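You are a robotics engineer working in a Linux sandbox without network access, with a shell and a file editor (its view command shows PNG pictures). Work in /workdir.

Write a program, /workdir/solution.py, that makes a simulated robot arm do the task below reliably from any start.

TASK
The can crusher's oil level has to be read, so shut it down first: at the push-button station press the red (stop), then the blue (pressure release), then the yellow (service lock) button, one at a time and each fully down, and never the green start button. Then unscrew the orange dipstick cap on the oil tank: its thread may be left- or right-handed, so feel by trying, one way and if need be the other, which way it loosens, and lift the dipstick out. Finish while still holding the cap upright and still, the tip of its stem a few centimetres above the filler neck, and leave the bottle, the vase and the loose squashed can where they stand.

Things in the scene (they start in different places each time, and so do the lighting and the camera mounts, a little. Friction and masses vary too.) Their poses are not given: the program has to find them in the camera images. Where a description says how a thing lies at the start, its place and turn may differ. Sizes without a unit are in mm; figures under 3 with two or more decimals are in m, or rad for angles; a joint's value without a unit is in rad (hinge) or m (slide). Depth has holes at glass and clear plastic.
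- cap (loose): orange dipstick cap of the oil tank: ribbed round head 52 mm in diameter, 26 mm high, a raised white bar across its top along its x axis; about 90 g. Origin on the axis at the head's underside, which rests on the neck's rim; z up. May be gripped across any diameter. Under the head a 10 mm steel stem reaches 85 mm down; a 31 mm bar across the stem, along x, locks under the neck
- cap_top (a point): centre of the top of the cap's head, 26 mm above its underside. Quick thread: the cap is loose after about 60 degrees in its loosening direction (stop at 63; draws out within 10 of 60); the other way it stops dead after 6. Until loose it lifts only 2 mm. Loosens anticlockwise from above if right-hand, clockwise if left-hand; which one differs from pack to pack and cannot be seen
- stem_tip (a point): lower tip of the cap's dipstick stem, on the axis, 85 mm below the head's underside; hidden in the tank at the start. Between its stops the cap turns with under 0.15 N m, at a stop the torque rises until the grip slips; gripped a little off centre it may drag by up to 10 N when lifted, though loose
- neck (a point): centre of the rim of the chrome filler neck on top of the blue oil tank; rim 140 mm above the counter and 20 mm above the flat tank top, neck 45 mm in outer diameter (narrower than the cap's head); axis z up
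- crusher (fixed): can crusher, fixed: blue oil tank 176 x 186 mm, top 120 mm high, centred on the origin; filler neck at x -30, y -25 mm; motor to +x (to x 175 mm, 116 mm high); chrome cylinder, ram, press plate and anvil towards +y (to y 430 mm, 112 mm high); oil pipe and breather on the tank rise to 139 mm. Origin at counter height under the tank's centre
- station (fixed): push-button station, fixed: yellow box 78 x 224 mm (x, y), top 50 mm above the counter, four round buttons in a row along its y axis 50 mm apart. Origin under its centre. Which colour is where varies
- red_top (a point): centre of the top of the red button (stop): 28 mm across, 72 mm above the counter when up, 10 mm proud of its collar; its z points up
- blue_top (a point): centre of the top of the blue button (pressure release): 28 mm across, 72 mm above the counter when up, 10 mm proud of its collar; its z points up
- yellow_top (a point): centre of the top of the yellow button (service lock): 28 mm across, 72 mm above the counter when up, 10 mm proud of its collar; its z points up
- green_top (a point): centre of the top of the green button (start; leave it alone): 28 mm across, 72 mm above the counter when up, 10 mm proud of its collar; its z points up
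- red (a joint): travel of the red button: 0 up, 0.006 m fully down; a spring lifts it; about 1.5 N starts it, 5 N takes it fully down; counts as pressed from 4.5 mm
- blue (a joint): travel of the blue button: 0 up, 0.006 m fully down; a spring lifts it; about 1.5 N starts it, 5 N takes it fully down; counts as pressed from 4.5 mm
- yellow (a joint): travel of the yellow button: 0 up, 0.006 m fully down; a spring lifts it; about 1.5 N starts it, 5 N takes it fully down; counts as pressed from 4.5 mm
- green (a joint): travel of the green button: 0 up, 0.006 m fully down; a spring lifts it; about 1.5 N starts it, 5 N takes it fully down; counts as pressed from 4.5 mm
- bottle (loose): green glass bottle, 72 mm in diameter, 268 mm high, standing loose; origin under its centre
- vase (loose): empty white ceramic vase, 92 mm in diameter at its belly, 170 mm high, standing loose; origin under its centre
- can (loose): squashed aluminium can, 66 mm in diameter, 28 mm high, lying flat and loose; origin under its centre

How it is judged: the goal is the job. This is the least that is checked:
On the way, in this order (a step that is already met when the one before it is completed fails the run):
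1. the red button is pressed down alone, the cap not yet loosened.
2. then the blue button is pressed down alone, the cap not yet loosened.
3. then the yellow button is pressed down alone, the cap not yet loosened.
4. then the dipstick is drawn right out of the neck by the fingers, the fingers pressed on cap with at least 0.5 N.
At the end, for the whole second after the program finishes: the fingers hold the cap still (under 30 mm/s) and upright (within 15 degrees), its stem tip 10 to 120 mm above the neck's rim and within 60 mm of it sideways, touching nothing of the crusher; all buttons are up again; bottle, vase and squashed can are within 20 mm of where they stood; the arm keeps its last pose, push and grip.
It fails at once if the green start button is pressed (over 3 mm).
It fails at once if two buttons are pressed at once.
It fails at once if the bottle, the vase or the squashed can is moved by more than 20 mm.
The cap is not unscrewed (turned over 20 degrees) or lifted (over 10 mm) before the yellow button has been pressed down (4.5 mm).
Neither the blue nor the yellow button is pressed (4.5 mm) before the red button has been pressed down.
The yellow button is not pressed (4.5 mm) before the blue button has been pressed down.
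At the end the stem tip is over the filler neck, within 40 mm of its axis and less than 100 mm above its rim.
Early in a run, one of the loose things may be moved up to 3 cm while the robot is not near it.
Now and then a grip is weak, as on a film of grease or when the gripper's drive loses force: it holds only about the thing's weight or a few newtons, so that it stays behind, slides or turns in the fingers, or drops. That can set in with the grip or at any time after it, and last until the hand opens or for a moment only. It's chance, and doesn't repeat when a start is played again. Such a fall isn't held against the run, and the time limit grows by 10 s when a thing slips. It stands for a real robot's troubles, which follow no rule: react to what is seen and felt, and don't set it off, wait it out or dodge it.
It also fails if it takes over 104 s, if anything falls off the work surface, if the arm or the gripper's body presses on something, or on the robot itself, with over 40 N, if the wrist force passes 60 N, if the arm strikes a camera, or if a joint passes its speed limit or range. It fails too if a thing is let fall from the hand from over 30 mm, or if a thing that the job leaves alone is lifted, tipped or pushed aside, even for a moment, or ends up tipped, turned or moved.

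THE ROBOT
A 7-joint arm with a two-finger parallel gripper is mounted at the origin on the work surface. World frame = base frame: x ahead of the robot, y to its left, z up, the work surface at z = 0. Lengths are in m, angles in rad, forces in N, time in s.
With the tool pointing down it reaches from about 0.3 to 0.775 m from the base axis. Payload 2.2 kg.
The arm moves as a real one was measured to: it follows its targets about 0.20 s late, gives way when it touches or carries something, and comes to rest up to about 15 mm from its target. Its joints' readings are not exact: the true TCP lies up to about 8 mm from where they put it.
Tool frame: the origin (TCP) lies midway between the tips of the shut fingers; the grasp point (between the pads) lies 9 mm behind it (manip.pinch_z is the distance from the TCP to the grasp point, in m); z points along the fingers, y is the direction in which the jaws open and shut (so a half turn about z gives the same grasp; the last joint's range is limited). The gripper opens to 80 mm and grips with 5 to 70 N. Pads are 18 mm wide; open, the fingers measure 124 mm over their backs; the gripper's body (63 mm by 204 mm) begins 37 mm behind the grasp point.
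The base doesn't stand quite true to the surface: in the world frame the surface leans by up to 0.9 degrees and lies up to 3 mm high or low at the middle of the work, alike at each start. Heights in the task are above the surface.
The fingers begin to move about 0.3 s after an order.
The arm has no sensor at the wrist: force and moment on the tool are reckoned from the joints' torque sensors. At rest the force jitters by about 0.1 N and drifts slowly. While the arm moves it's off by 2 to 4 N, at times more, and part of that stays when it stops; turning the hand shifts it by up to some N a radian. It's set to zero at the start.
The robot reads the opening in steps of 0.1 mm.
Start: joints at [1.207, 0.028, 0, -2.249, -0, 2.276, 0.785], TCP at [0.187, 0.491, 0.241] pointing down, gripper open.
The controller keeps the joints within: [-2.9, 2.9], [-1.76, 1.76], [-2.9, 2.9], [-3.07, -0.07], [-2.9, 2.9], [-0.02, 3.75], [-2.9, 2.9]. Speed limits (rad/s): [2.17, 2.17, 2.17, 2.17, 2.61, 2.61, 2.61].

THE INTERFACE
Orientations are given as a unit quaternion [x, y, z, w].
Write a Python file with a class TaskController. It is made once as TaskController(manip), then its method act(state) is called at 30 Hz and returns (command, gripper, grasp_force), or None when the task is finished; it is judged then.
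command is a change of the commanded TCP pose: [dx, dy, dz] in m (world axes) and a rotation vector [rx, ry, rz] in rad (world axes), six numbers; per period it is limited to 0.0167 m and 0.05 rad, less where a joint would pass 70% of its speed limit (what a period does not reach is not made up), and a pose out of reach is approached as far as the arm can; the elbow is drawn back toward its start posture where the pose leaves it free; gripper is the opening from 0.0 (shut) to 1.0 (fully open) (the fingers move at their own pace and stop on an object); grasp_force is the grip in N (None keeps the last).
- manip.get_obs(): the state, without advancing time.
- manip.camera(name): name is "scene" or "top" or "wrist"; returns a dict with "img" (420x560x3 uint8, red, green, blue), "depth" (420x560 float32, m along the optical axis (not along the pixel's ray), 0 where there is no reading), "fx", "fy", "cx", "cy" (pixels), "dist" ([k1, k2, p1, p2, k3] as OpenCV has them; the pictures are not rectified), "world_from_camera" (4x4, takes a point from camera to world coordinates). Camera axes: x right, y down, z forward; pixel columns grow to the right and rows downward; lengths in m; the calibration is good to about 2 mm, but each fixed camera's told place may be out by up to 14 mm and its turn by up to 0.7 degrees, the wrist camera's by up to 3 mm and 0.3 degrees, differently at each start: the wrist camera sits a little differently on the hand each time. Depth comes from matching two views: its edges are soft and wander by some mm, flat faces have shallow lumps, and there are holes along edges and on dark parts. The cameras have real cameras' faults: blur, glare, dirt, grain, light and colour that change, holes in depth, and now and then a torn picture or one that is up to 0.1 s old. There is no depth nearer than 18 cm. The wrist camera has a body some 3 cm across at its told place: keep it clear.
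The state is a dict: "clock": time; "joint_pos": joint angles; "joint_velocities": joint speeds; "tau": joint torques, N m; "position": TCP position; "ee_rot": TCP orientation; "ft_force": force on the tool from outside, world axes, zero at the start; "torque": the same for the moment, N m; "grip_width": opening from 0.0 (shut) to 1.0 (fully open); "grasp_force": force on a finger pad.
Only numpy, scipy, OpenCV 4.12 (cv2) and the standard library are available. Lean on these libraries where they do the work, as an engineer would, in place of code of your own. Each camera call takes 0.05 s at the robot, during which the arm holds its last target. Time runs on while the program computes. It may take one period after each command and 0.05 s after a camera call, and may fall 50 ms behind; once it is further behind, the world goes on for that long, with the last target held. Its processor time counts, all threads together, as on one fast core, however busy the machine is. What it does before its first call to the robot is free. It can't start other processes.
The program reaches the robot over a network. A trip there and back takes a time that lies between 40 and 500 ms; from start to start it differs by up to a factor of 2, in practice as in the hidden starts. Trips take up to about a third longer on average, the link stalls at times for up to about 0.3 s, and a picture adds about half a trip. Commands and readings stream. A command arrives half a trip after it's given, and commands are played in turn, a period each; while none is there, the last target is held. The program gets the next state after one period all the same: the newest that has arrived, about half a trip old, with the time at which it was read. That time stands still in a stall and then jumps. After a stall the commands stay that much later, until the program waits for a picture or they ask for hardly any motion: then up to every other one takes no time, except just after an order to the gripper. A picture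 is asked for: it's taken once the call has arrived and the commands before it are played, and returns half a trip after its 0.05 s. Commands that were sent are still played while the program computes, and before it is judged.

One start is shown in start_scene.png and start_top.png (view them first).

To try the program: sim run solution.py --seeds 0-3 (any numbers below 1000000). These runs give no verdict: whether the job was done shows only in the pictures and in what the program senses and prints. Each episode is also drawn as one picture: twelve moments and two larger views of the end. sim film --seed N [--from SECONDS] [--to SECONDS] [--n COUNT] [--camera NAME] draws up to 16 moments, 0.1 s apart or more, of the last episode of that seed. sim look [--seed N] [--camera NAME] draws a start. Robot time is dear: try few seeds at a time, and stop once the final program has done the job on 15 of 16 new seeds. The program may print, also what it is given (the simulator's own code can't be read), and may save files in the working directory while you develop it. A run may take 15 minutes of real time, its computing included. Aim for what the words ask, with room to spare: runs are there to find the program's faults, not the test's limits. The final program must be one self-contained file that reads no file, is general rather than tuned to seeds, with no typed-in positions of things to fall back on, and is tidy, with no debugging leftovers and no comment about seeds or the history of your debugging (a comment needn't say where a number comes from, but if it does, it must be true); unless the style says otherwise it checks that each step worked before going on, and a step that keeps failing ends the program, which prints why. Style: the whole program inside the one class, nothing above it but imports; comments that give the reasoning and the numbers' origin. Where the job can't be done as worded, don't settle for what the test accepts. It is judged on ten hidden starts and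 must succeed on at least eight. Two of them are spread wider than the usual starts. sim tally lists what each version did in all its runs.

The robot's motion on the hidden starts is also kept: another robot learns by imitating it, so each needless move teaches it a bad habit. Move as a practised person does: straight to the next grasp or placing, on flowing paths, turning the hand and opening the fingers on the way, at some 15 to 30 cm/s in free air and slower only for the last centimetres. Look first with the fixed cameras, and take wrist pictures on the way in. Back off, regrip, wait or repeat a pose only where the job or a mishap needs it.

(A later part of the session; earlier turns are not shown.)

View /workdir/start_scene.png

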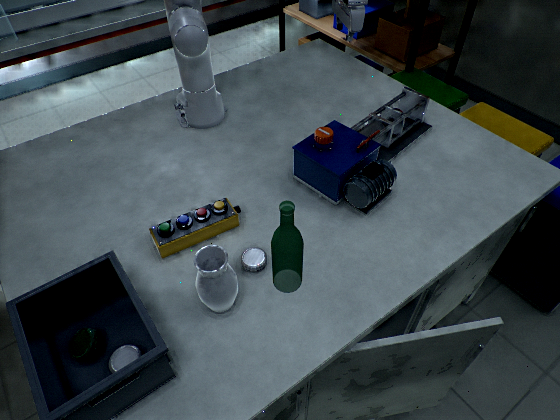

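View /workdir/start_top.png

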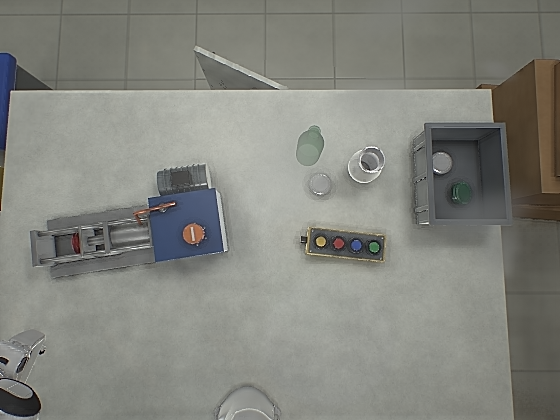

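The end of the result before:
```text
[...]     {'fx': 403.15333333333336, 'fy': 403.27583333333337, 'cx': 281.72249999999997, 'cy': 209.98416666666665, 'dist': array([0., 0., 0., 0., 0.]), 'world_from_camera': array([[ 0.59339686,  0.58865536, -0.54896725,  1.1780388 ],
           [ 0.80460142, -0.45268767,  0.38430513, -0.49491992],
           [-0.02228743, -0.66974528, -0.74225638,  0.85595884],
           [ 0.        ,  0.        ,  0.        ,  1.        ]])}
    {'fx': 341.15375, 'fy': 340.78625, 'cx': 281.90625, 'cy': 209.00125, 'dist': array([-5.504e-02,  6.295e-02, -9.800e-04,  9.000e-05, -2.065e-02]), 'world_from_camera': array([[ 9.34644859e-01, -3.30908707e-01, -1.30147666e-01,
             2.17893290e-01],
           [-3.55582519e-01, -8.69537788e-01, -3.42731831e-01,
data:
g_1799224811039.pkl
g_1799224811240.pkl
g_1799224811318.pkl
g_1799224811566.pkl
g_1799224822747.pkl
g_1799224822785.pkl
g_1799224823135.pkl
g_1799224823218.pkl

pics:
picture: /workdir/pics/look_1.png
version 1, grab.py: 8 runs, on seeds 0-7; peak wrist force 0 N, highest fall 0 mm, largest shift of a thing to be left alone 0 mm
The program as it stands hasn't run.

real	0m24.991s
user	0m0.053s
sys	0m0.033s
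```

```bash
cd /workdir; cat > mont.py <<'E'
import pickle,glob,cv2,numpy as np
fs=sorted(glob.glob('data/g_*'))
D=[pickle.load(open(f,'rb')) for f in fs]
for n in('top','scene','wrist'):
    im=[d[n]['img'][...,::-1] for d in D]
    cv2.imwrite(f'pics/m_{n}.png',np.vstack([np.hstack(im[:3]),np.hstack(im[3:6]),np.hstack(im[6:8]+[im[0]*0])]))
def H(c):
    v,u=np.mgrid[:420,:560];z=c['depth'];P=np.dstack([(u-c['cx'])/c['fx']*z,(v-c['cy'])/c['fy']*z,z]);T=c['world_from_camera'];W=P@T[:3,:3].T+T[:3,3]
    o=cv2.applyColorMap(np.clip((W[...,2]+.03)/.23*255,0,255).astype('uint8'),cv2.COLORMAP_TURBO);o[z==0]=0;return o
cv2.imwrite('pics/m_d.png',np.vstack([np.hstack([H(d[n]) for n in('top','scene','wrist')]) for d in D[:3]]))
E
python3 mont.py; grep -E "^    wrist|^seed" grab.log
```

View /workdir/pics/m_top.png

View /workdir/pics/m_scene.png

View /workdir/pics/m_d.png

View /workdir/pics/m_wrist.png

```text
seed 0: ran (2.16 s)
    wrist 0.7833
seed 1: ran (2.06 s)
    wrist 0.6917
seed 2: ran (1.82 s)
    wrist 0.475
seed 3: ran (2.12 s)
    wrist 0.7417
seed 4: ran (1.86 s)
    wrist 0.5167
seed 5: ran (1.91 s)
    wrist 0.5583
seed 6: ran (2.12 s)
    wrist 0.7417
seed 7: ran (2.05 s)
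    wrist 0.6833
```

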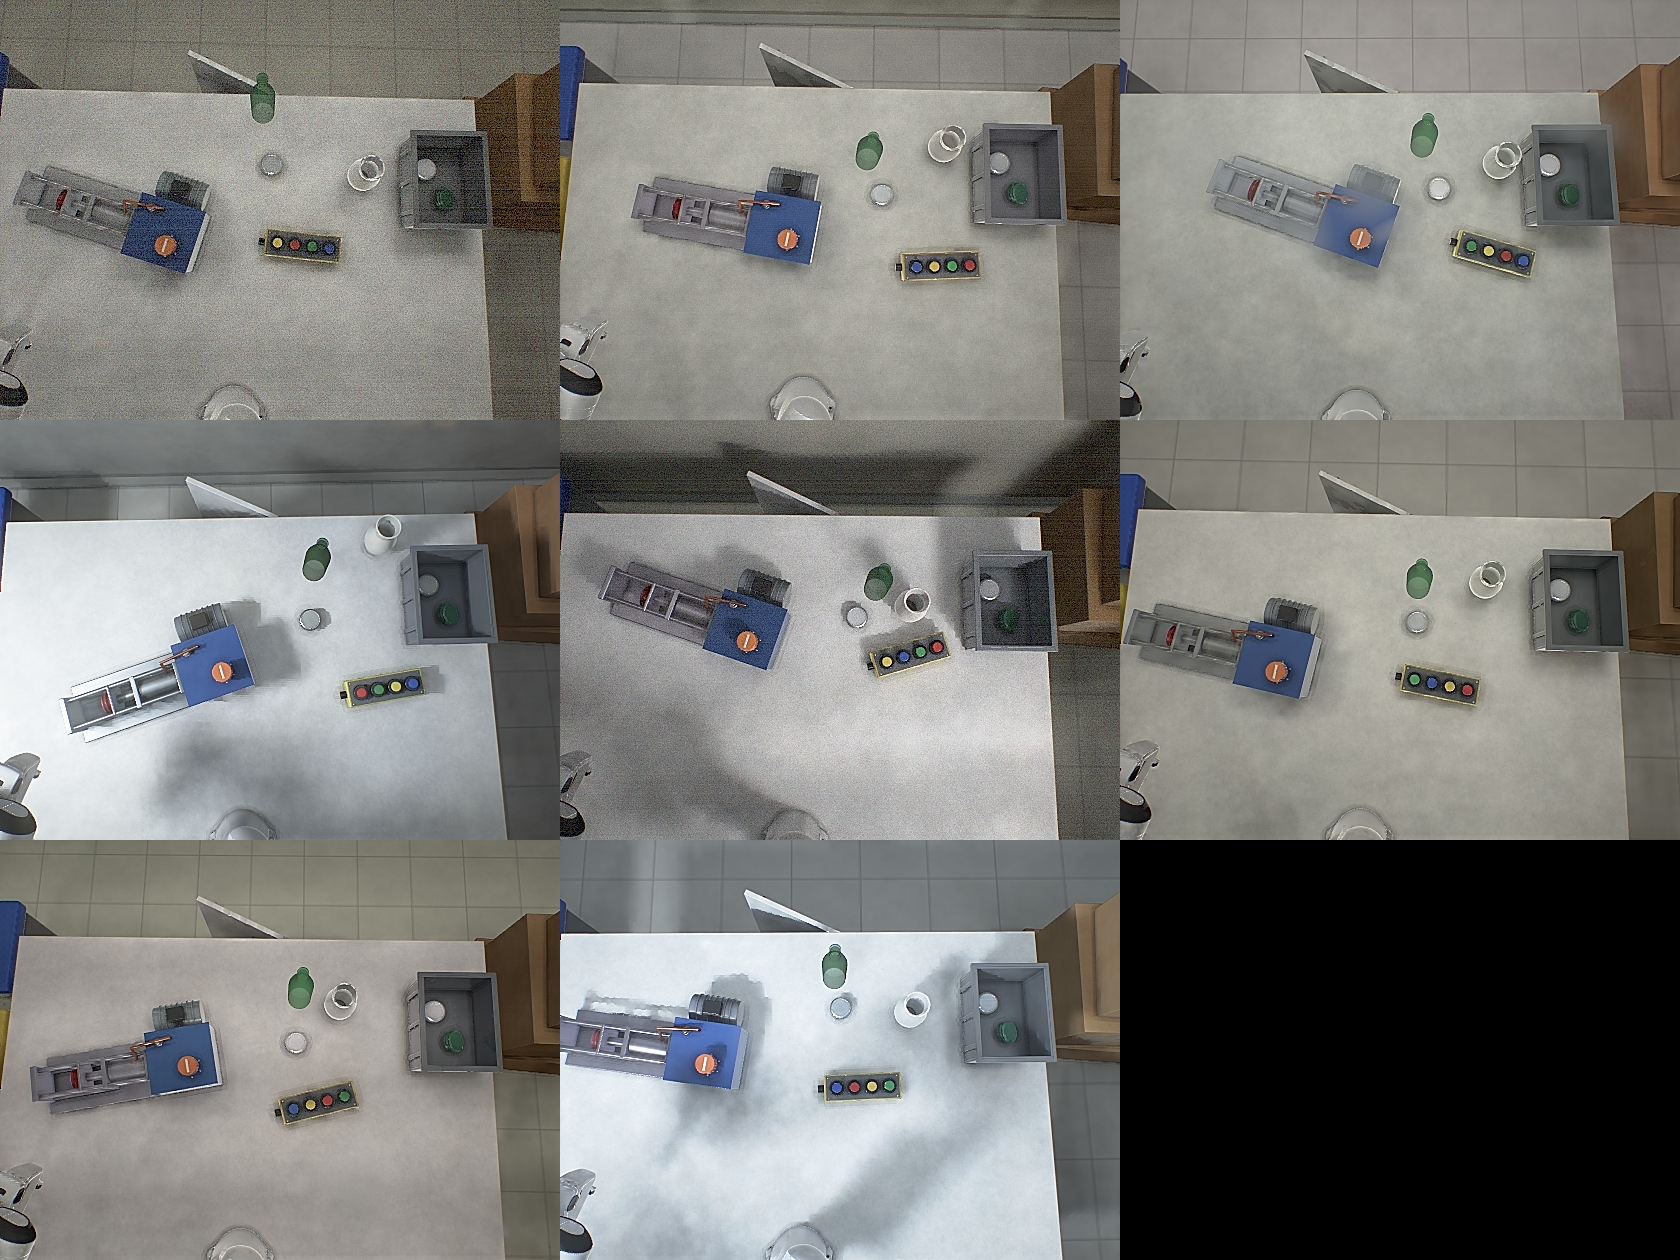

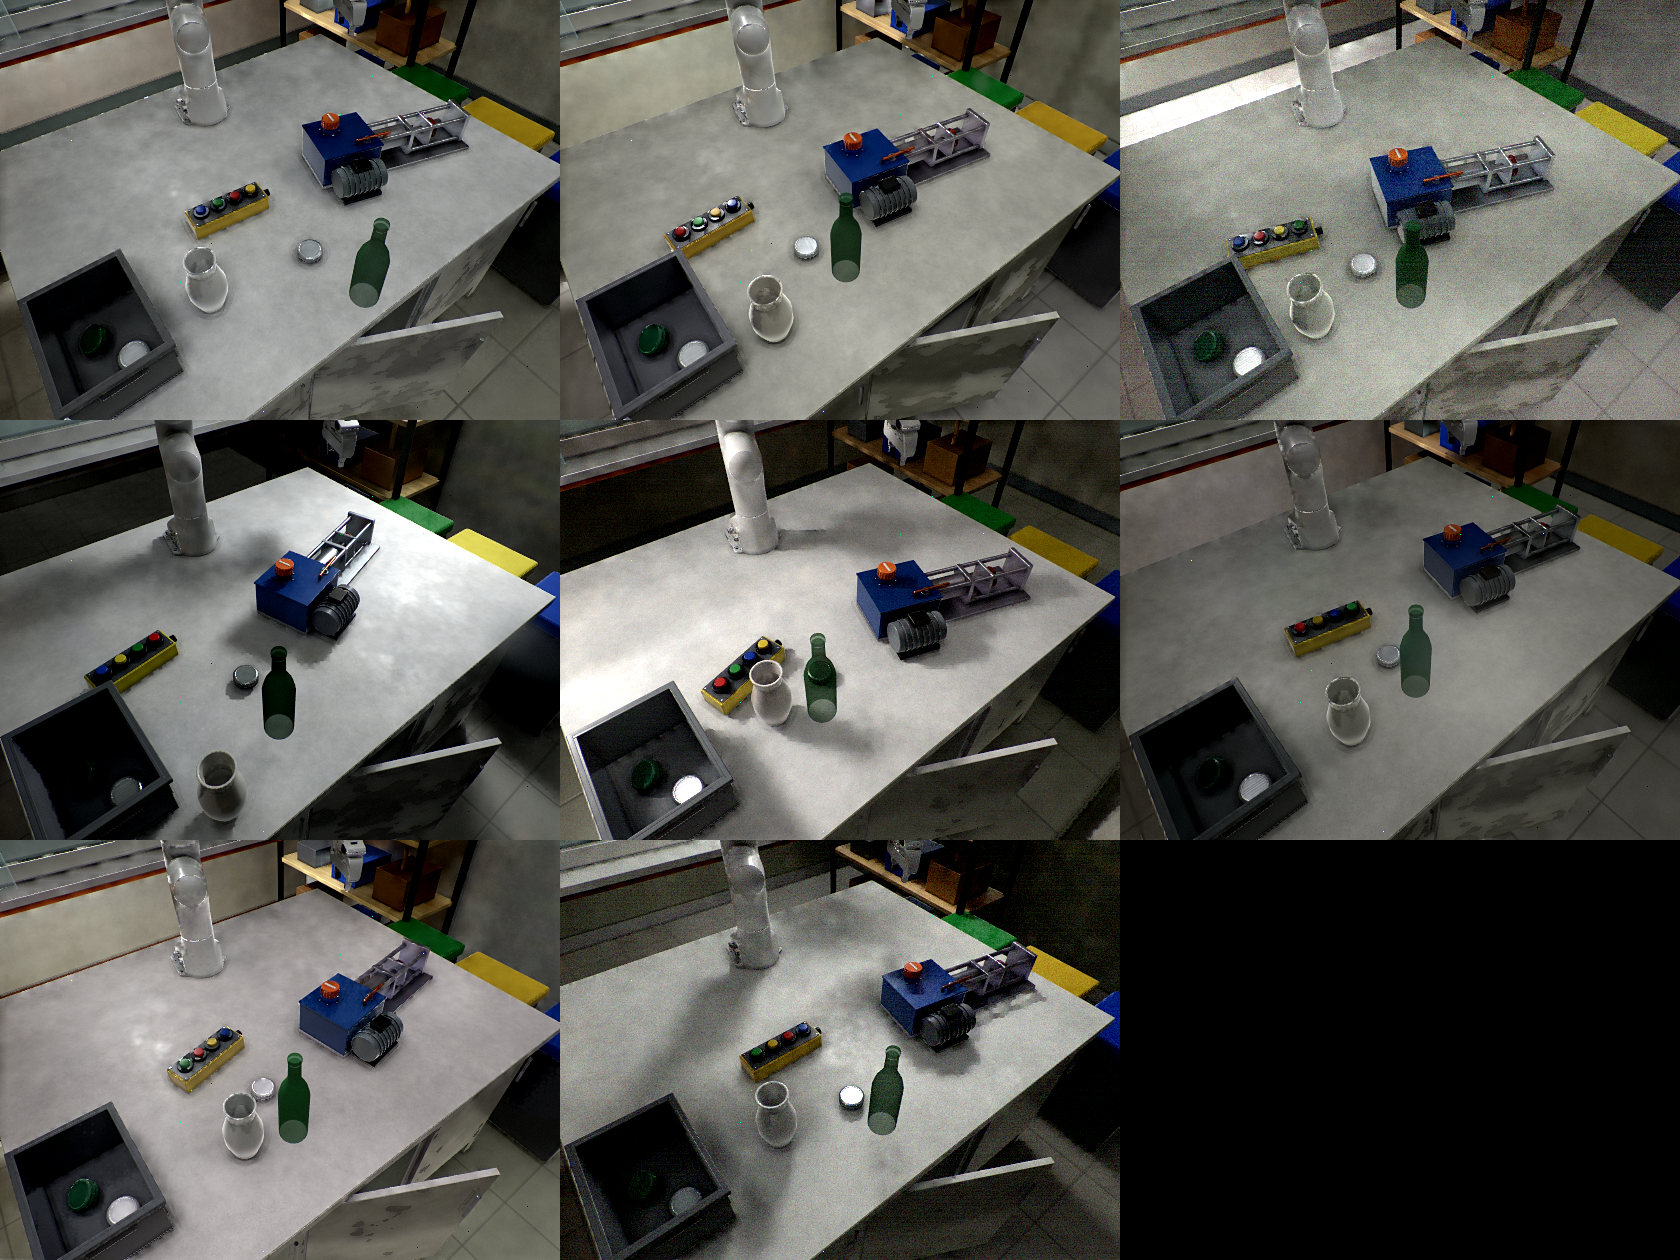

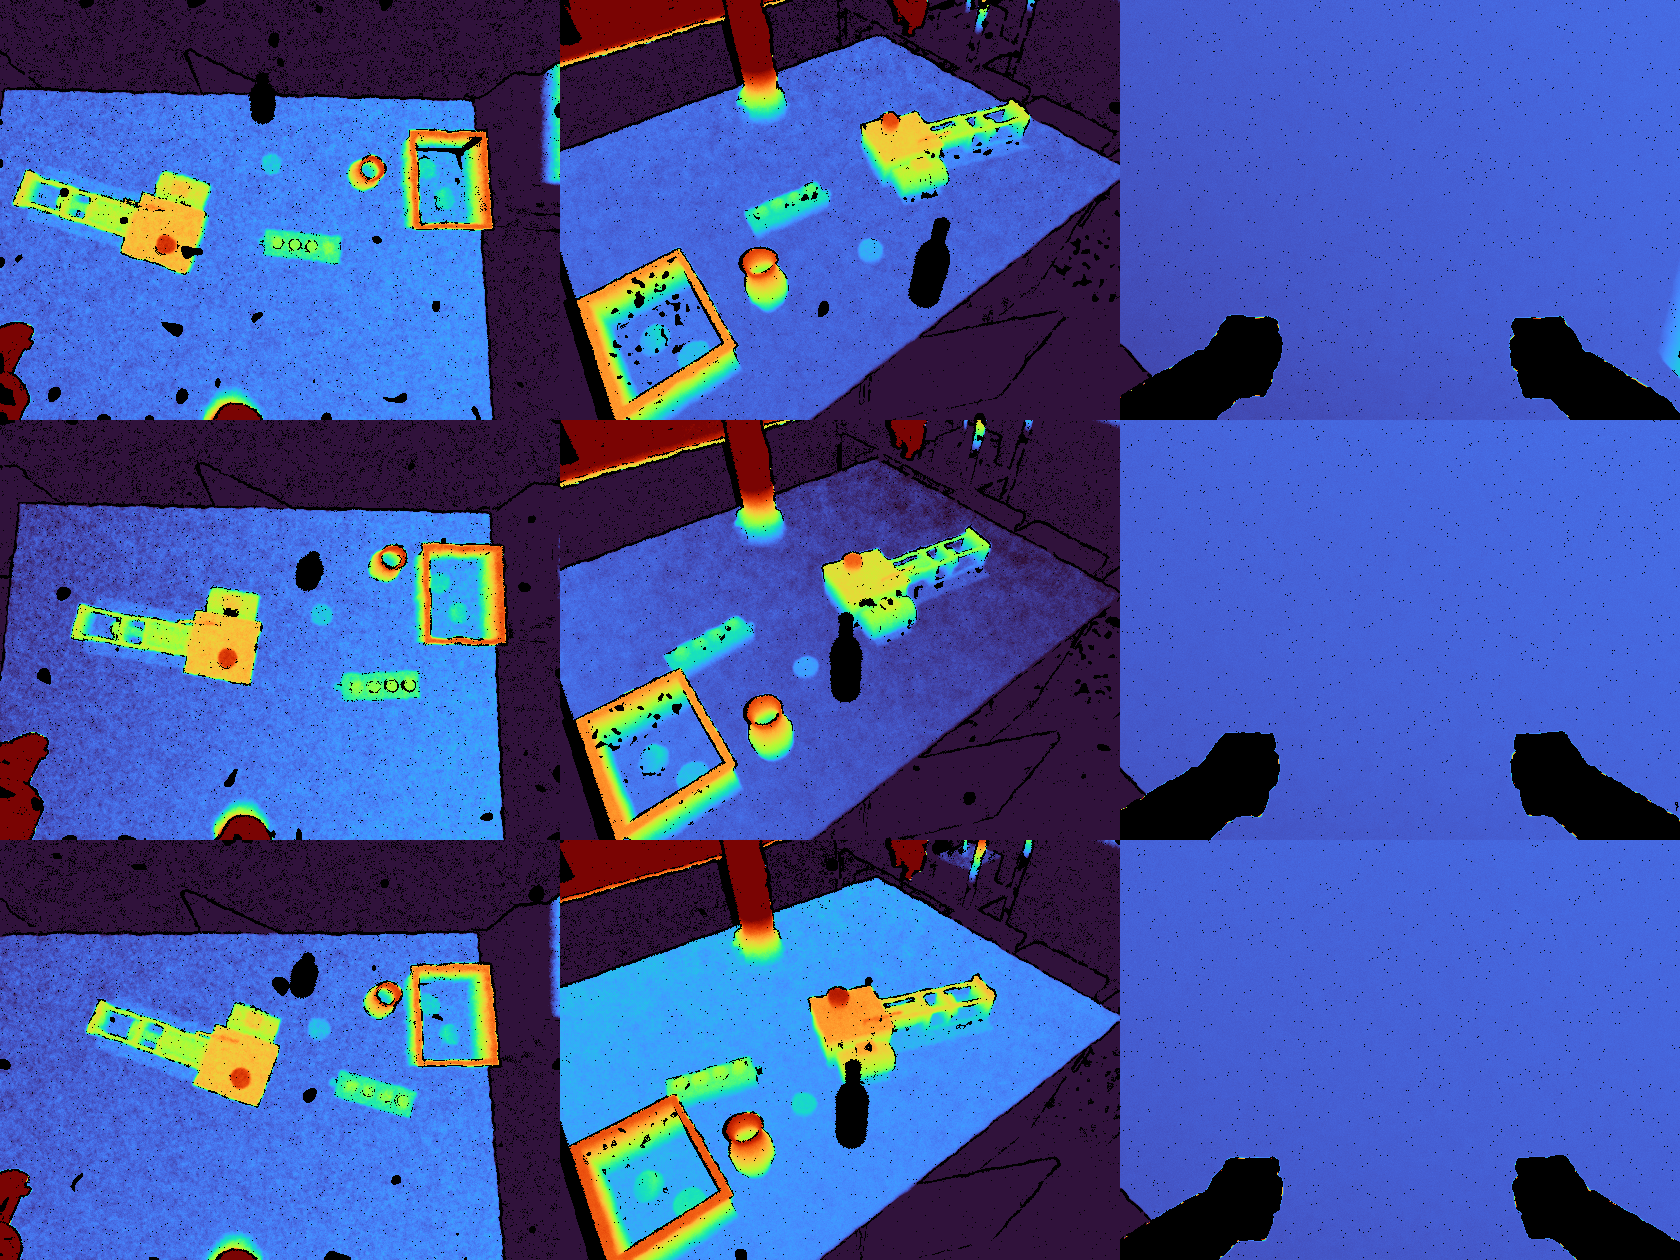

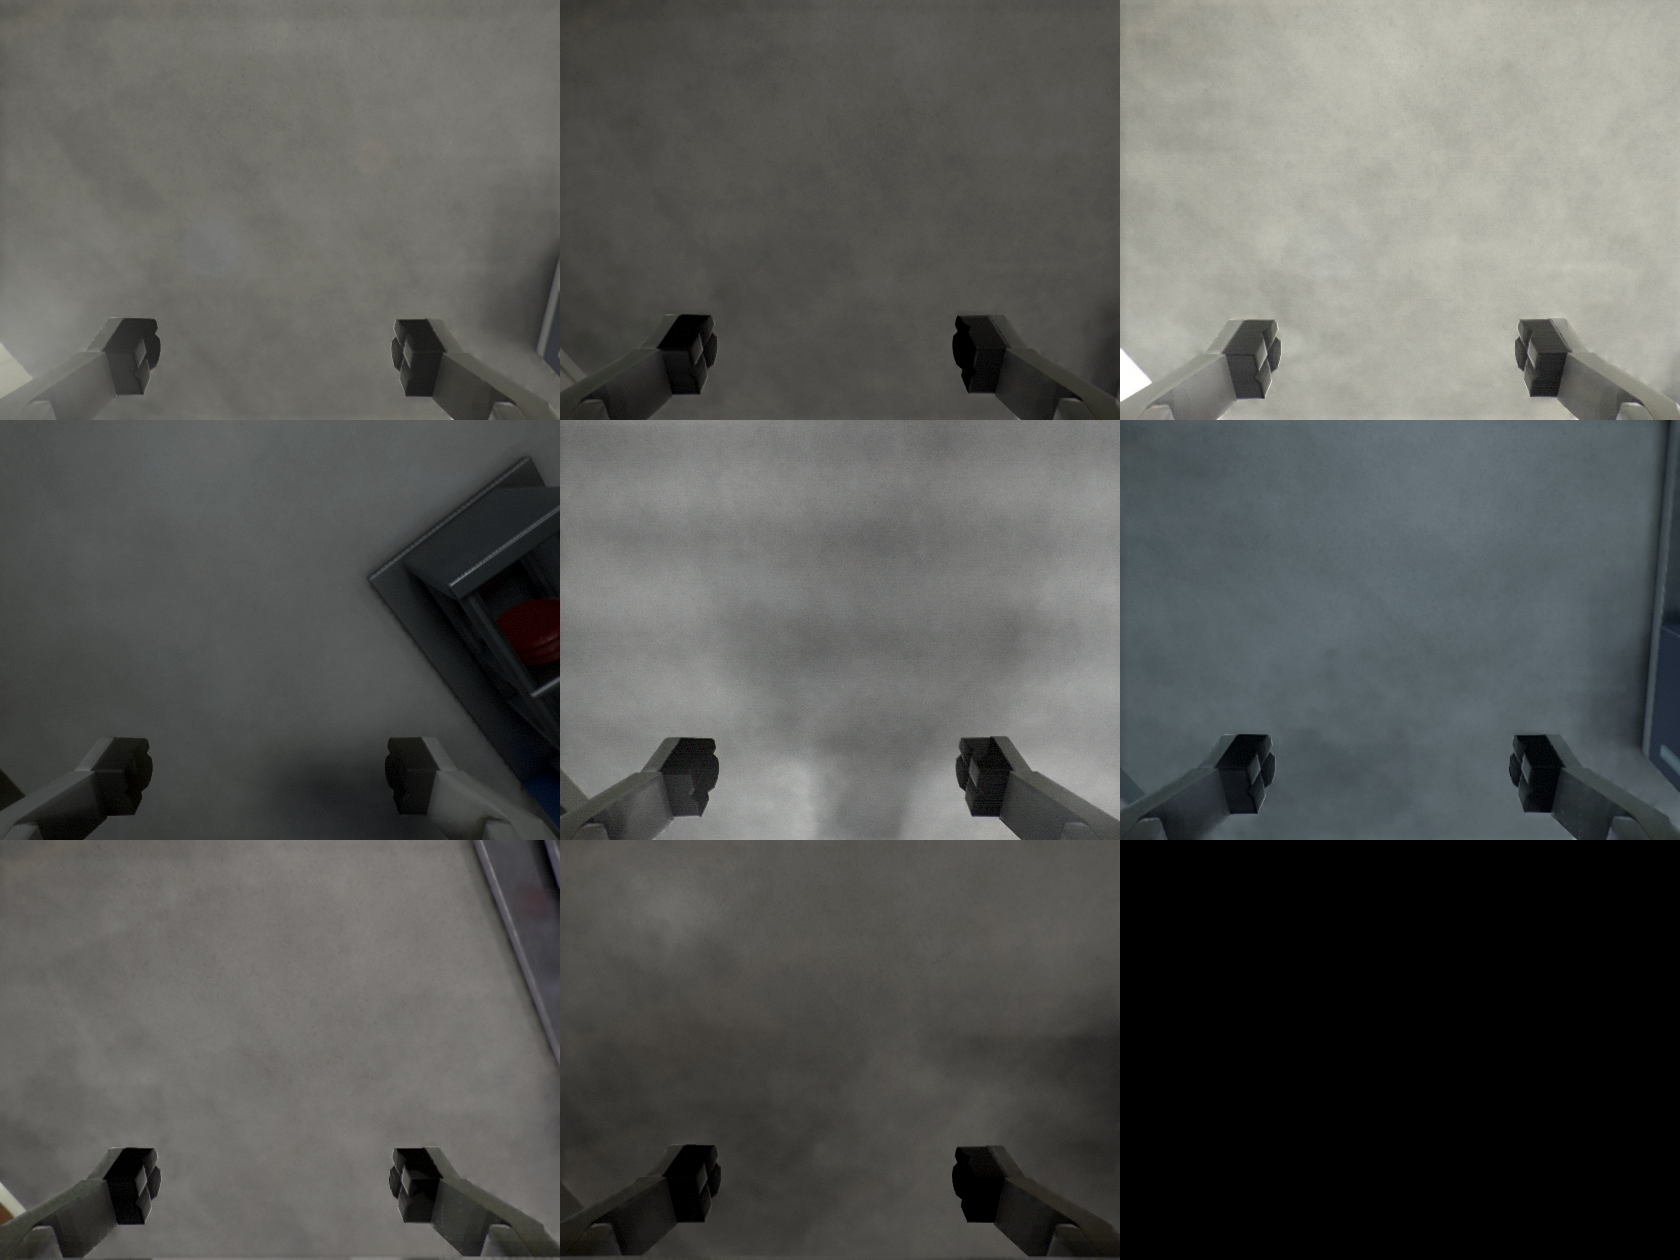

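```bash
cd /workdir; cat > p1.py <<'E'
import pickle,glob,cv2,numpy as np
D=[pickle.load(open(f,'rb')) for f in sorted(glob.glob('data/g_*'))]
rows=[]
for d in D:
    r=[]
    for n in ('top','scene'):
        c=d[n]
        v,u=np.mgrid[:420,:560];z=c['depth'];P=np.dstack([(u-c['cx'])/c['fx']*z,(v-c['cy'])/c['fy']*z,z]);T=c['world_from_camera'];W=P@T[:3,:3].T+T[:3,3]
        p=W[(z>0)&(abs(W[...,2])<.05)&(W[...,0]>.15)&(W[...,0]<.85)&(abs(W[...,1])<.6)]
        A=np.c_[p[:,:2]-[.5,0],np.ones(len(p))];k=np.ones(len(p),bool)
        for t in(.02,.01,.006,.006):
            w=np.linalg.lstsq(A[k],p[k,2],rcond=None)[0];k=abs(A@w-p[:,2])<t
        print(n,w.round(4),(A@w-p[:,2])[k].std().round(4),end=' | ')
        if n=='top':
            for h,(x0,y0) in((.067,(.65,.0)),(.153,(.65,.4))):
                X,Y=np.meshgrid(x0-np.arange(350)*.001,y0-np.arange(450)*.001,indexing='ij')
                Q=np.dstack([X,Y,h+w[0]*(X-.5)+w[1]*Y+w[2]]);Q=(Q-T[:3,3])@T[:3,:3]
                r.append(cv2.remap(c['img'][...,::-1],(Q[...,0]/Q[...,2]*c['fx']+c['cx']).astype('f4'),(Q[...,1]/Q[...,2]*c['fy']+c['cy']).astype('f4'),cv2.INTER_CUBIC))
    print()
    rows.append(np.hstack(r))
cv2.imwrite('pics/o.png',np.vstack([np.hstack(rows[i:i+2]) for i in(0,2,4,6)]))
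E
python3 p1.py
```

View /workdir/pics/o.png

```text
top [ 0.002  -0.0095  0.0059] 0.003 | scene [-0.0027 -0.0014 -0.0026] 0.0023 | 
top [-0.005  -0.0204  0.0012] 0.003 | scene [-0.0002 -0.0166 -0.0127] 0.0024 | 
top [-0.0052 -0.0106  0.0007] 0.003 | scene [-0.011  -0.0042  0.0154] 0.0024 | 
top [-0.0068 -0.0015 -0.0046] 0.003 | scene [-0.0009 -0.0069 -0.0094] 0.0024 | 
top [-0.0012 -0.0212 -0.0012] 0.003 | scene [ 0.0021 -0.011   0.0016] 0.0024 | 
top [ 0.0051 -0.013  -0.0031] 0.003 | scene [-0.0104 -0.0089  0.0003] 0.0023 | 
top [-0.0072 -0.0111 -0.0088] 0.003 | scene [-0.0095 -0.0121  0.01  ] 0.0023 | 
top [-0.004  -0.0116 -0.006 ] 0.003 | scene [-0.0086 -0.0175 -0.0024] 0.0023 |
```

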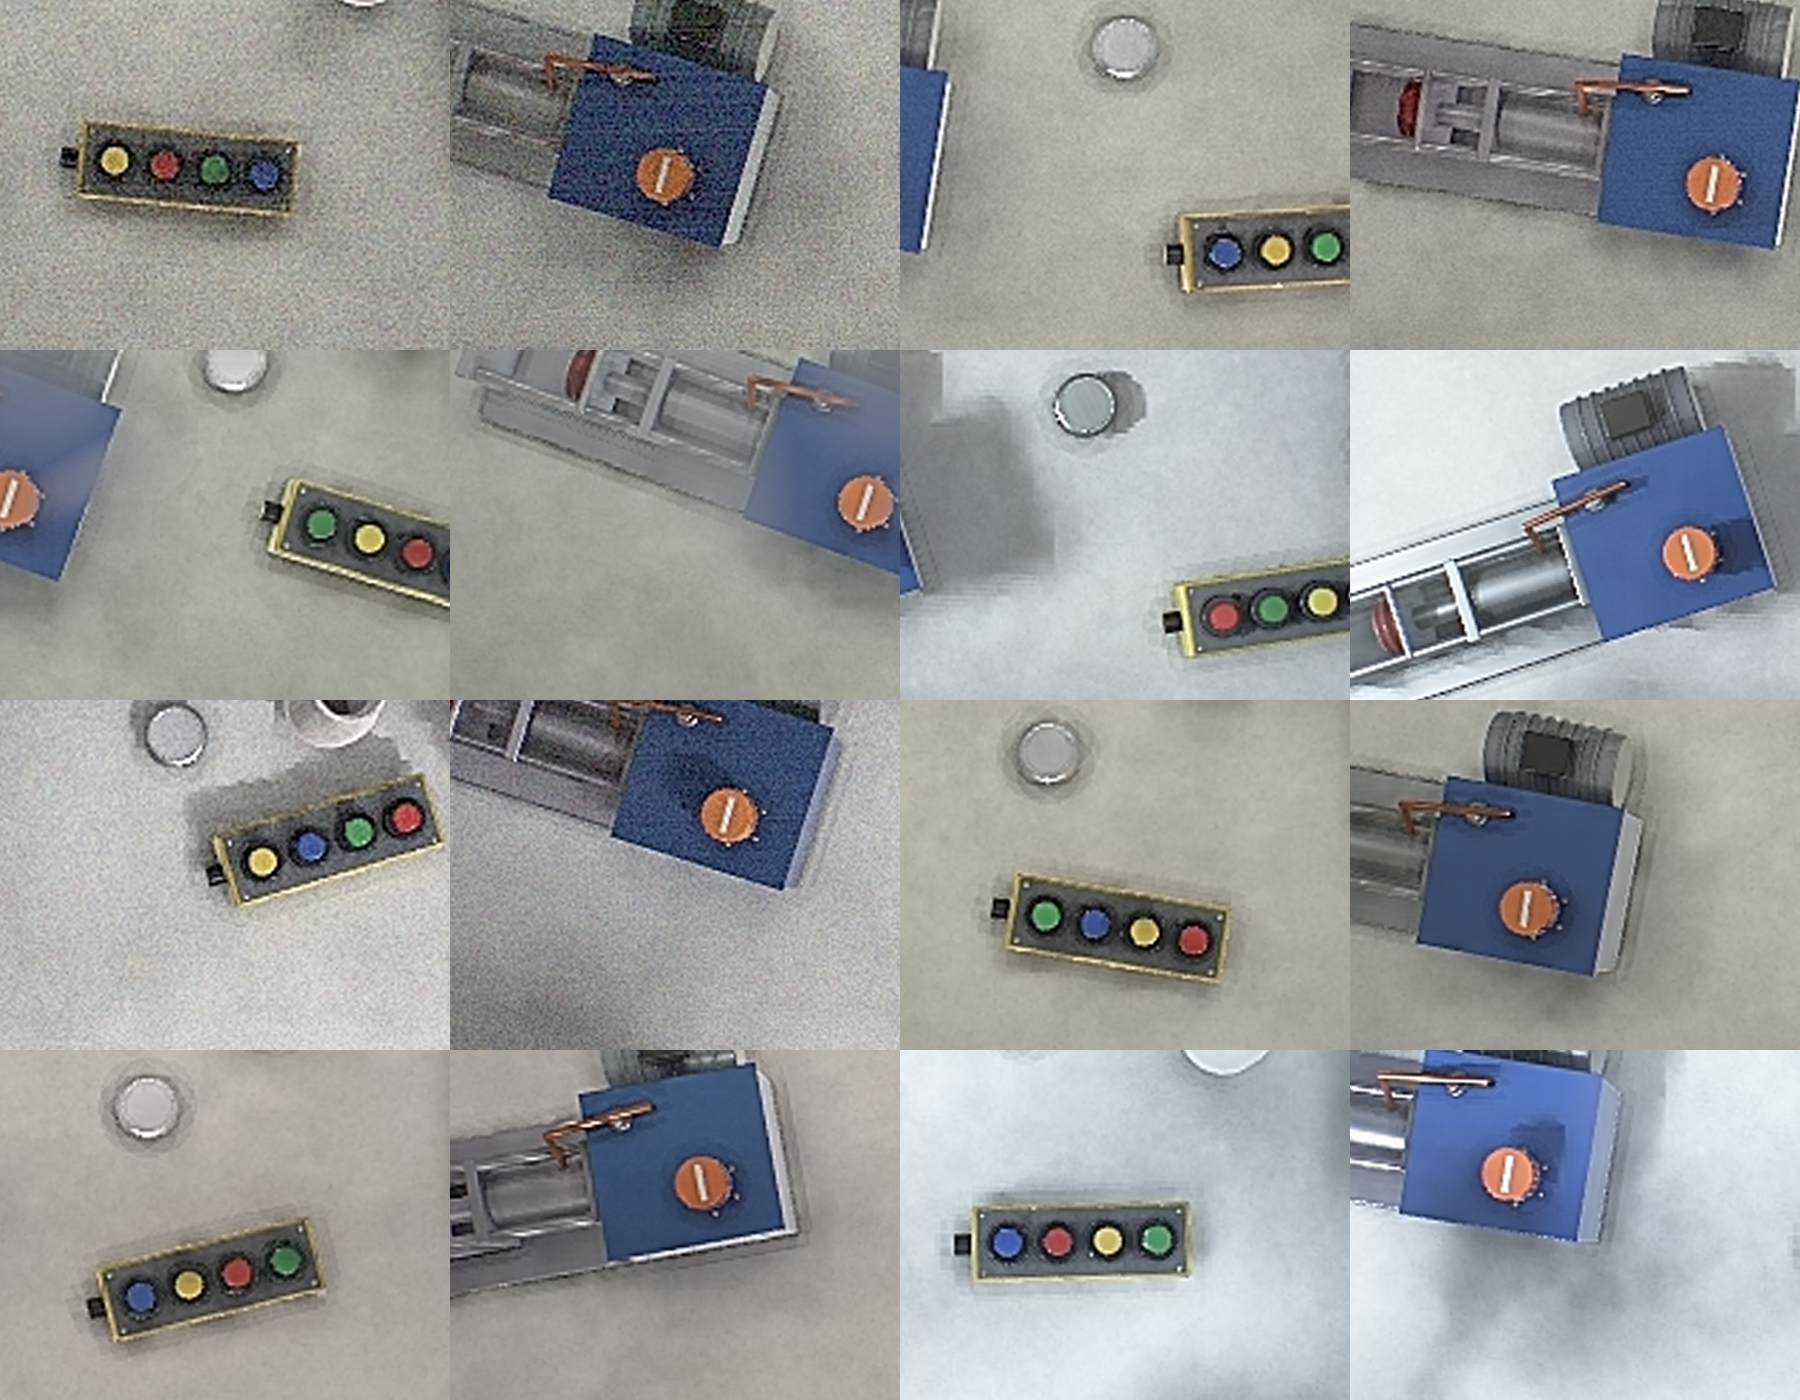

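```bash
cd /workdir; cat > ex.py <<'E'
import itertools, pickle, time
import cv2, numpy as np
from scipy import ndimage
from scipy.spatial.transform import Rotation as Rot
class TaskController:
    DT=1/30
    def __init__(s, manip):
        s.m=manip; s.log=[]; s.pics=[]; s.g=None; s.grip=1.; s.F=40; s.tag=''
    def act(s, st):
        s.st=st
        if s.g is None:
            s.p=st['position'].copy(); s.yaw=s.yawof(st); s.R=Rot.from_quat(st['ee_rot']); s.sp=s.p.copy(); s.g=s.run()
        try: next(s.g)
        except StopIteration:
            pickle.dump((s.log,s.pics),open('/workdir/data/e_%d.pkl'%(time.time()*1000),'wb')); return None
        R=Rot.from_euler('xz',[np.pi,s.yaw])
        c=np.r_[s.p-s.sp,(R*s.R.inv()).as_rotvec()]; s.sp=s.p.copy(); s.R=R
        s.log.append((s.tag,s.p.copy(),s.yaw,st))
        return c,s.grip,s.F
    def yawof(s,st):
        x=Rot.from_quat(st['ee_rot']).apply([1,0,0]); return np.arctan2(x[1],x[0])
    def cam(s,n):
        c=s.m.camera(n); s.pics.append((s.tag,n,c,s.m.get_obs(),len(s.log))); return c
    def cloud(s,c):
        v,u=np.mgrid[0:420:2,0:560:2]; z=c['depth'][::2,::2]; k=z>0
        K=np.array([[c['fx'],0,c['cx']],[0,c['fy'],c['cy']],[0,0,1]])
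        xy=cv2.undistortPoints(np.c_[u[k],v[k]].astype('f4')[:,None],K,c['dist'])[:,0]
        T=c['world_from_camera']; return (np.c_[xy,np.ones(len(xy))]*z[k][:,None])@T[:3,:3].T+T[:3,3]
    def level(s,p,ctr,h):
        q=p[np.linalg.norm(p[:,:2]-ctr,axis=1)<.3]; z=q[:,2]-h; z=z[abs(z)<.03]; return np.median(z)
    def ortho(s,c,ctr,half,z,res):
        n=int(half/res); g=np.arange(-n,n+1)*res
        X,Y=np.meshgrid(ctr[0]+g,ctr[1]+g); T=c['world_from_camera']
        Q=(np.dstack([X,Y,0*X+z])-T[:3,3])@T[:3,:3]; x=Q[...,0]/Q[...,2]; y=Q[...,1]/Q[...,2]
        k1,k2,p1,p2,k3=c['dist']; r=np.minimum(x*x+y*y,1.2); f=1+r*(k1+r*(k2+r*k3))
        return cv2.remap(c['img'],(x*f*c['fx']+c['cx']).astype('f4'),(y*f*c['fy']+c['cy']).astype('f4'),cv2.INTER_LINEAR).astype('f4'),X,Y
    def peaks(s,m,X,Y,r,n):
        g=np.arange(-int(1.6*r),int(1.6*r)+1); d=np.hypot(*np.meshgrid(g,g)); a=(d<=r)*1.; b=((d>r)&(d<1.5*r))*1.
        f=cv2.filter2D(m,-1,(a/a.sum()-b/b.sum()).astype('f4')); k=np.flatnonzero((f==ndimage.maximum_filter(f,int(2*r)))&(f>0)); k=k[np.argsort(-f.flat[k])[:n]]
        return [np.array([X.flat[i],Y.flat[i],f.flat[i]]) for i in k]
    def buttons(s,c,ctr,half,z,res):
        im,X,Y=s.ortho(c,ctr,half,z,res); r,g,b=cv2.split(cv2.GaussianBlur(im,(0,0),1)); t=r+g+b+60
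        P=[s.peaks(np.maximum(m/t,0),X,Y,.014/res,4) for m in (r-np.maximum(g,b)-abs(g-b),b-np.maximum(r,g),np.minimum(r,g)-b,g-np.maximum(r,b))]
        best=None
        for cb in itertools.product(*P):
            q=np.array(cb); d=q[:,:2]-q[:,:2].mean(0); ax=np.linalg.svd(d)[2][0]; sl=(np.argsort(np.argsort(d@ax))-1.5)*.05
            e=np.abs(d-np.outer(sl,ax)).max()
            if best is None or e<best[0]: best=(e,q)
        print(best); return best[1][:,:2]
    def cap(s,c,ctr,half,z,res):
        im,X,Y=s.ortho(c,ctr,half,z,res); r,g,b=cv2.split(cv2.GaussianBlur(im,(0,0),1)); t=r+g+b+60
        P=s.peaks((r-b)/t,X,Y,.026/res,3); print(P); return P[0][:2]
    def move(s,p,yaw,T):
        p0,y0=s.p.copy(),s.yaw; n=int(T*30)
        for i in range(1,n+1):
            u=i/n; u=u*u*(3-2*u); s.p=p0+(p-p0)*u; s.yaw=y0+(yaw-y0)*u; yield
    def wait(s,T):
        for i in range(int(T*30)): yield
    def settle(s,p):
        s.tag='settle'
        for i in range(45):
            s.p=s.p+.06*(p-s.st['position']); yield
        print('settle',s.st['position']-p,s.p-p)
    def run(s):
        c=s.cam('top'); z0=s.level(s.cloud(c),[.5,0],0)
        B=s.buttons(c,[.5,0],.55,z0+.067,.003); C=s.cap(c,[.5,0],.5,z0+.153,.003)
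        s.grip=0.; s.tag='transit'
        m=B.mean(0)
        yield from s.move(np.r_[m,.22],1.2,3.2)
        yield from s.move(np.r_[m,.18],1.2,.6)
        s.tag='look'; c=s.cam('wrist')
        yield from s.wait(.7)
        c=s.cam('wrist'); z0=s.level(s.cloud(c),m,0); print('z0',z0)
        B=s.buttons(c,m,.13,z0+.067,.001)
        for b in B[:3]:
            s.tag='hover'; off=s.p-s.st['position']
            yield from s.move(np.r_[b,z0+.1]+off,1.2,.9); yield from s.wait(.6); yield from s.settle(np.r_[b,z0+.1]); s.cam('wrist')
            s.tag='press'; f0=s.st['ft_force'][2]; p0=s.p.copy()
            while s.st['ft_force'][2]-f0<12 and p0[2]-s.p[2]<.06:
                s.p=s.p-[0,0,.02/30]; yield
            s.tag='hold'; yield from s.wait(.5); s.cam('wrist')
            s.tag='up'; yield from s.move(p0,1.2,.6); yield from s.wait(.5)
        s.tag='tocap'
        yield from s.move(np.r_[s.p[:2],.27],1.2,1); s.grip=1.
        yield from s.move(np.r_[C,.27],1.2,1.8); s.cam('wrist'); yield from s.wait(.7)
        c=s.cam('wrist'); z0=s.level(s.cloud(c),C,0); print('z0',z0, s.level(s.cloud(c),C,.12)); C=s.cap(c,C,.08,z0+.153,.001)
        off=s.p-s.st['position']; s.tag='hover'
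        yield from s.move(np.r_[C,z0+.19]+off,1.2,.9); yield from s.wait(.6); yield from s.settle(np.r_[C,z0+.19]); c=s.cam('wrist'); s.cap(c,C,.08,z0+.153,.001)
        s.tag='down'; yield from s.move(s.p-[0,0,.045],1.2,.7); yield from s.wait(.5); yield from s.settle(np.r_[C,z0+.145]); s.cam('wrist')
        s.tag='grip'; s.grip=0; yield from s.wait(1.5); s.cam('wrist')
        for sg in (1,-1):
            s.tag='turn'; t0=s.st['torque'][2] if sg==1 else t0
            while -sg*(s.st['torque'][2]-t0)<.5 and sg*(s.yaw-1.2)<1.35:
                s.yaw+=sg*.4/30; yield
            s.tag='stop'; yield from s.wait(.6); s.cam('wrist')
            if abs(s.yawof(s.st)-1.2)>.8: break
        s.tag='relax'; yield from s.move(s.p,s.yawof(s.st)-sg*.05,.4); yield from s.wait(.5)
        s.tag='lift'; p0=s.p.copy(); f0=s.st['ft_force'][2]
        while s.p[2]-p0[2]<.125 and s.st['ft_force'][2]-f0>-20:
            s.p=s.p+[0,0,.04/30]; yield
        s.tag='end'; yield from s.wait(1); s.cam('wrist'); s.cam('scene'); s.cam('top')
E
sim run ex.py --seeds 0-1; ls data pics
```

```text
seed 0: ran (56.55 s, 0.2 s of it while the program computed)
  peaks (forces smoothed over 0.04 s; joint_speed as a share of its limit): {'wrist_N': 18.36, 'joint_speed': 0.5}
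  printed:
    (np.float64(0.0015378727533136606), array([[ 0.446     , -0.417     ,  0.12158065],
           [ 0.434     , -0.462     ,  0.07516941],
           [ 0.461     , -0.366     ,  0.07496709],
           [ 0.476     , -0.321     ,  0.06186134]]))
    [array([ 0.497     , -0.015     ,  0.22295816]), array([ 0.455     , -0.405     ,  0.07440649]), array([0.629     , 0.267     , 0.04534861])]
    z0 0.005589508270021526
    (np.float64(0.00866064816049834), array([[ 0.44625   , -0.4275    ,  0.17994183],
           [ 0.38425   , -0.5105    ,  0.00161696],
           [ 0.45925   , -0.3785    ,  0.13952059],
           [ 0.40825   , -0.4575    ,  0.00261566]]))
    settle [ 8.52456326e-05 -9.39871875e-05 -4.45722766e-04] [ 0.00393278 -0.00670187 -0.00131411]
    settle [ 0.00121336 -0.00032766 -0.000951  ] [ 5.12751897e-04 -5.51041642e-03  7.09742951e-05]
    settle [-0.00132588 -0.00023672  0.00022029] [-0.00309299 -0.00151091  0.00692618]
    z0 -0.0006126961832715327 0.0004361498245469553
    [array([ 0.494     , -0.027     ,  0.27497327]), array([ 0.496     , -0.095     ,  0.08375186]), array([0.449     , 0.065     , 0.06133135])]
    settle [-0.00219106 -0.00021433 -0.00084082] [ 0.00530493 -0.00214365 -0.0007223 ]
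    [array([ 0.493     , -0.025     ,  0.23115571]), array([ 0.55      , -0.107     ,  0.06057315]), array([0.449     , 0.053     , 0.05846982])]
    settle [ 0.00194365 -0.00019467 -0.00237688] [-0.00376691 -0.00105948  0.00442078]
seed 1: ran (55.57 s, 0.28 s of it while the program computed)
  peaks (forces smoothed over 0.04 s; joint_speed as a share of its limit): {'wrist_N': 20.16, 'joint_speed': 0.57}
  printed:
    (np.float64(0.002362297507942951), array([[ 0.383     , -0.324     ,  0.13051856],
           [ 0.407     , -0.477     ,  0.07559389],
           [ 0.398     , -0.426     ,  0.08064698],
           [ 0.392     , -0.375     ,  0.06293684]]))
    [array([0.446     , 0.06      , 0.28314391]), array([ 0.392     , -0.405     ,  0.06896444]), array([ 0.38      , -0.315     ,  0.06031223])]
    z0 0.005925365045892722
    (np.float64(0.0035435249174656652), array([[ 0.393     , -0.3495    ,  0.25672764],
           [ 0.419     , -0.5025    ,  0.14130417],
           [ 0.41      , -0.4495    ,  0.14069718],
           [ 0.402     , -0.3985    ,  0.12953235]]))
    settle [ 0.00032288 -0.00038071 -0.0017564 ] [-0.00281157  0.00033248  0.00296354]
    settle [ 0.00095915 -0.00134922 -0.00097887] [ 0.00060069 -0.00566388  0.0003292 ]
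    settle [-0.00010538  0.00042568  0.00020757] [-0.00240744  0.00309455  0.00590314]
    z0 0.00045288848775626445 -0.0001229021890762627
    [array([0.462     , 0.037     , 0.27387527]), array([0.526     , 0.14      , 0.20292394]), array([ 0.526     , -0.02      ,  0.09483949])]
    settle [ 0.00049427 -0.00010086 -0.00087917] [ 0.00364661 -0.00074857  0.00434016]
    [array([0.462     , 0.044     , 0.26154262]), array([0.382     , 0.096     , 0.07958153]), array([ 0.542     , -0.002     ,  0.07276317])]
    settle [-1.79829318e-04 -4.09651855e-05 -5.44447038e-04] [ 0.00012115 -0.00050659 -0.0020237 ]
seed 0 drawn, picture: /workdir/pics/film_10_0.png
seed 1 drawn, picture: /workdir/pics/film_10_1.png
2 run
data:
e_1799225038302.pkl
e_1799225040501.pkl
g_1799224811039.pkl
g_1799224811240.pkl
g_1799224811318.pkl
g_1799224811566.pkl
g_1799224822747.pkl
g_1799224822785.pkl
g_1799224823135.pkl
g_1799224823218.pkl

pics:
film_10_0.png
film_10_1.png
look_1.png
m_d.png
m_scene.png
m_top.png
m_wrist.png
o.png
```

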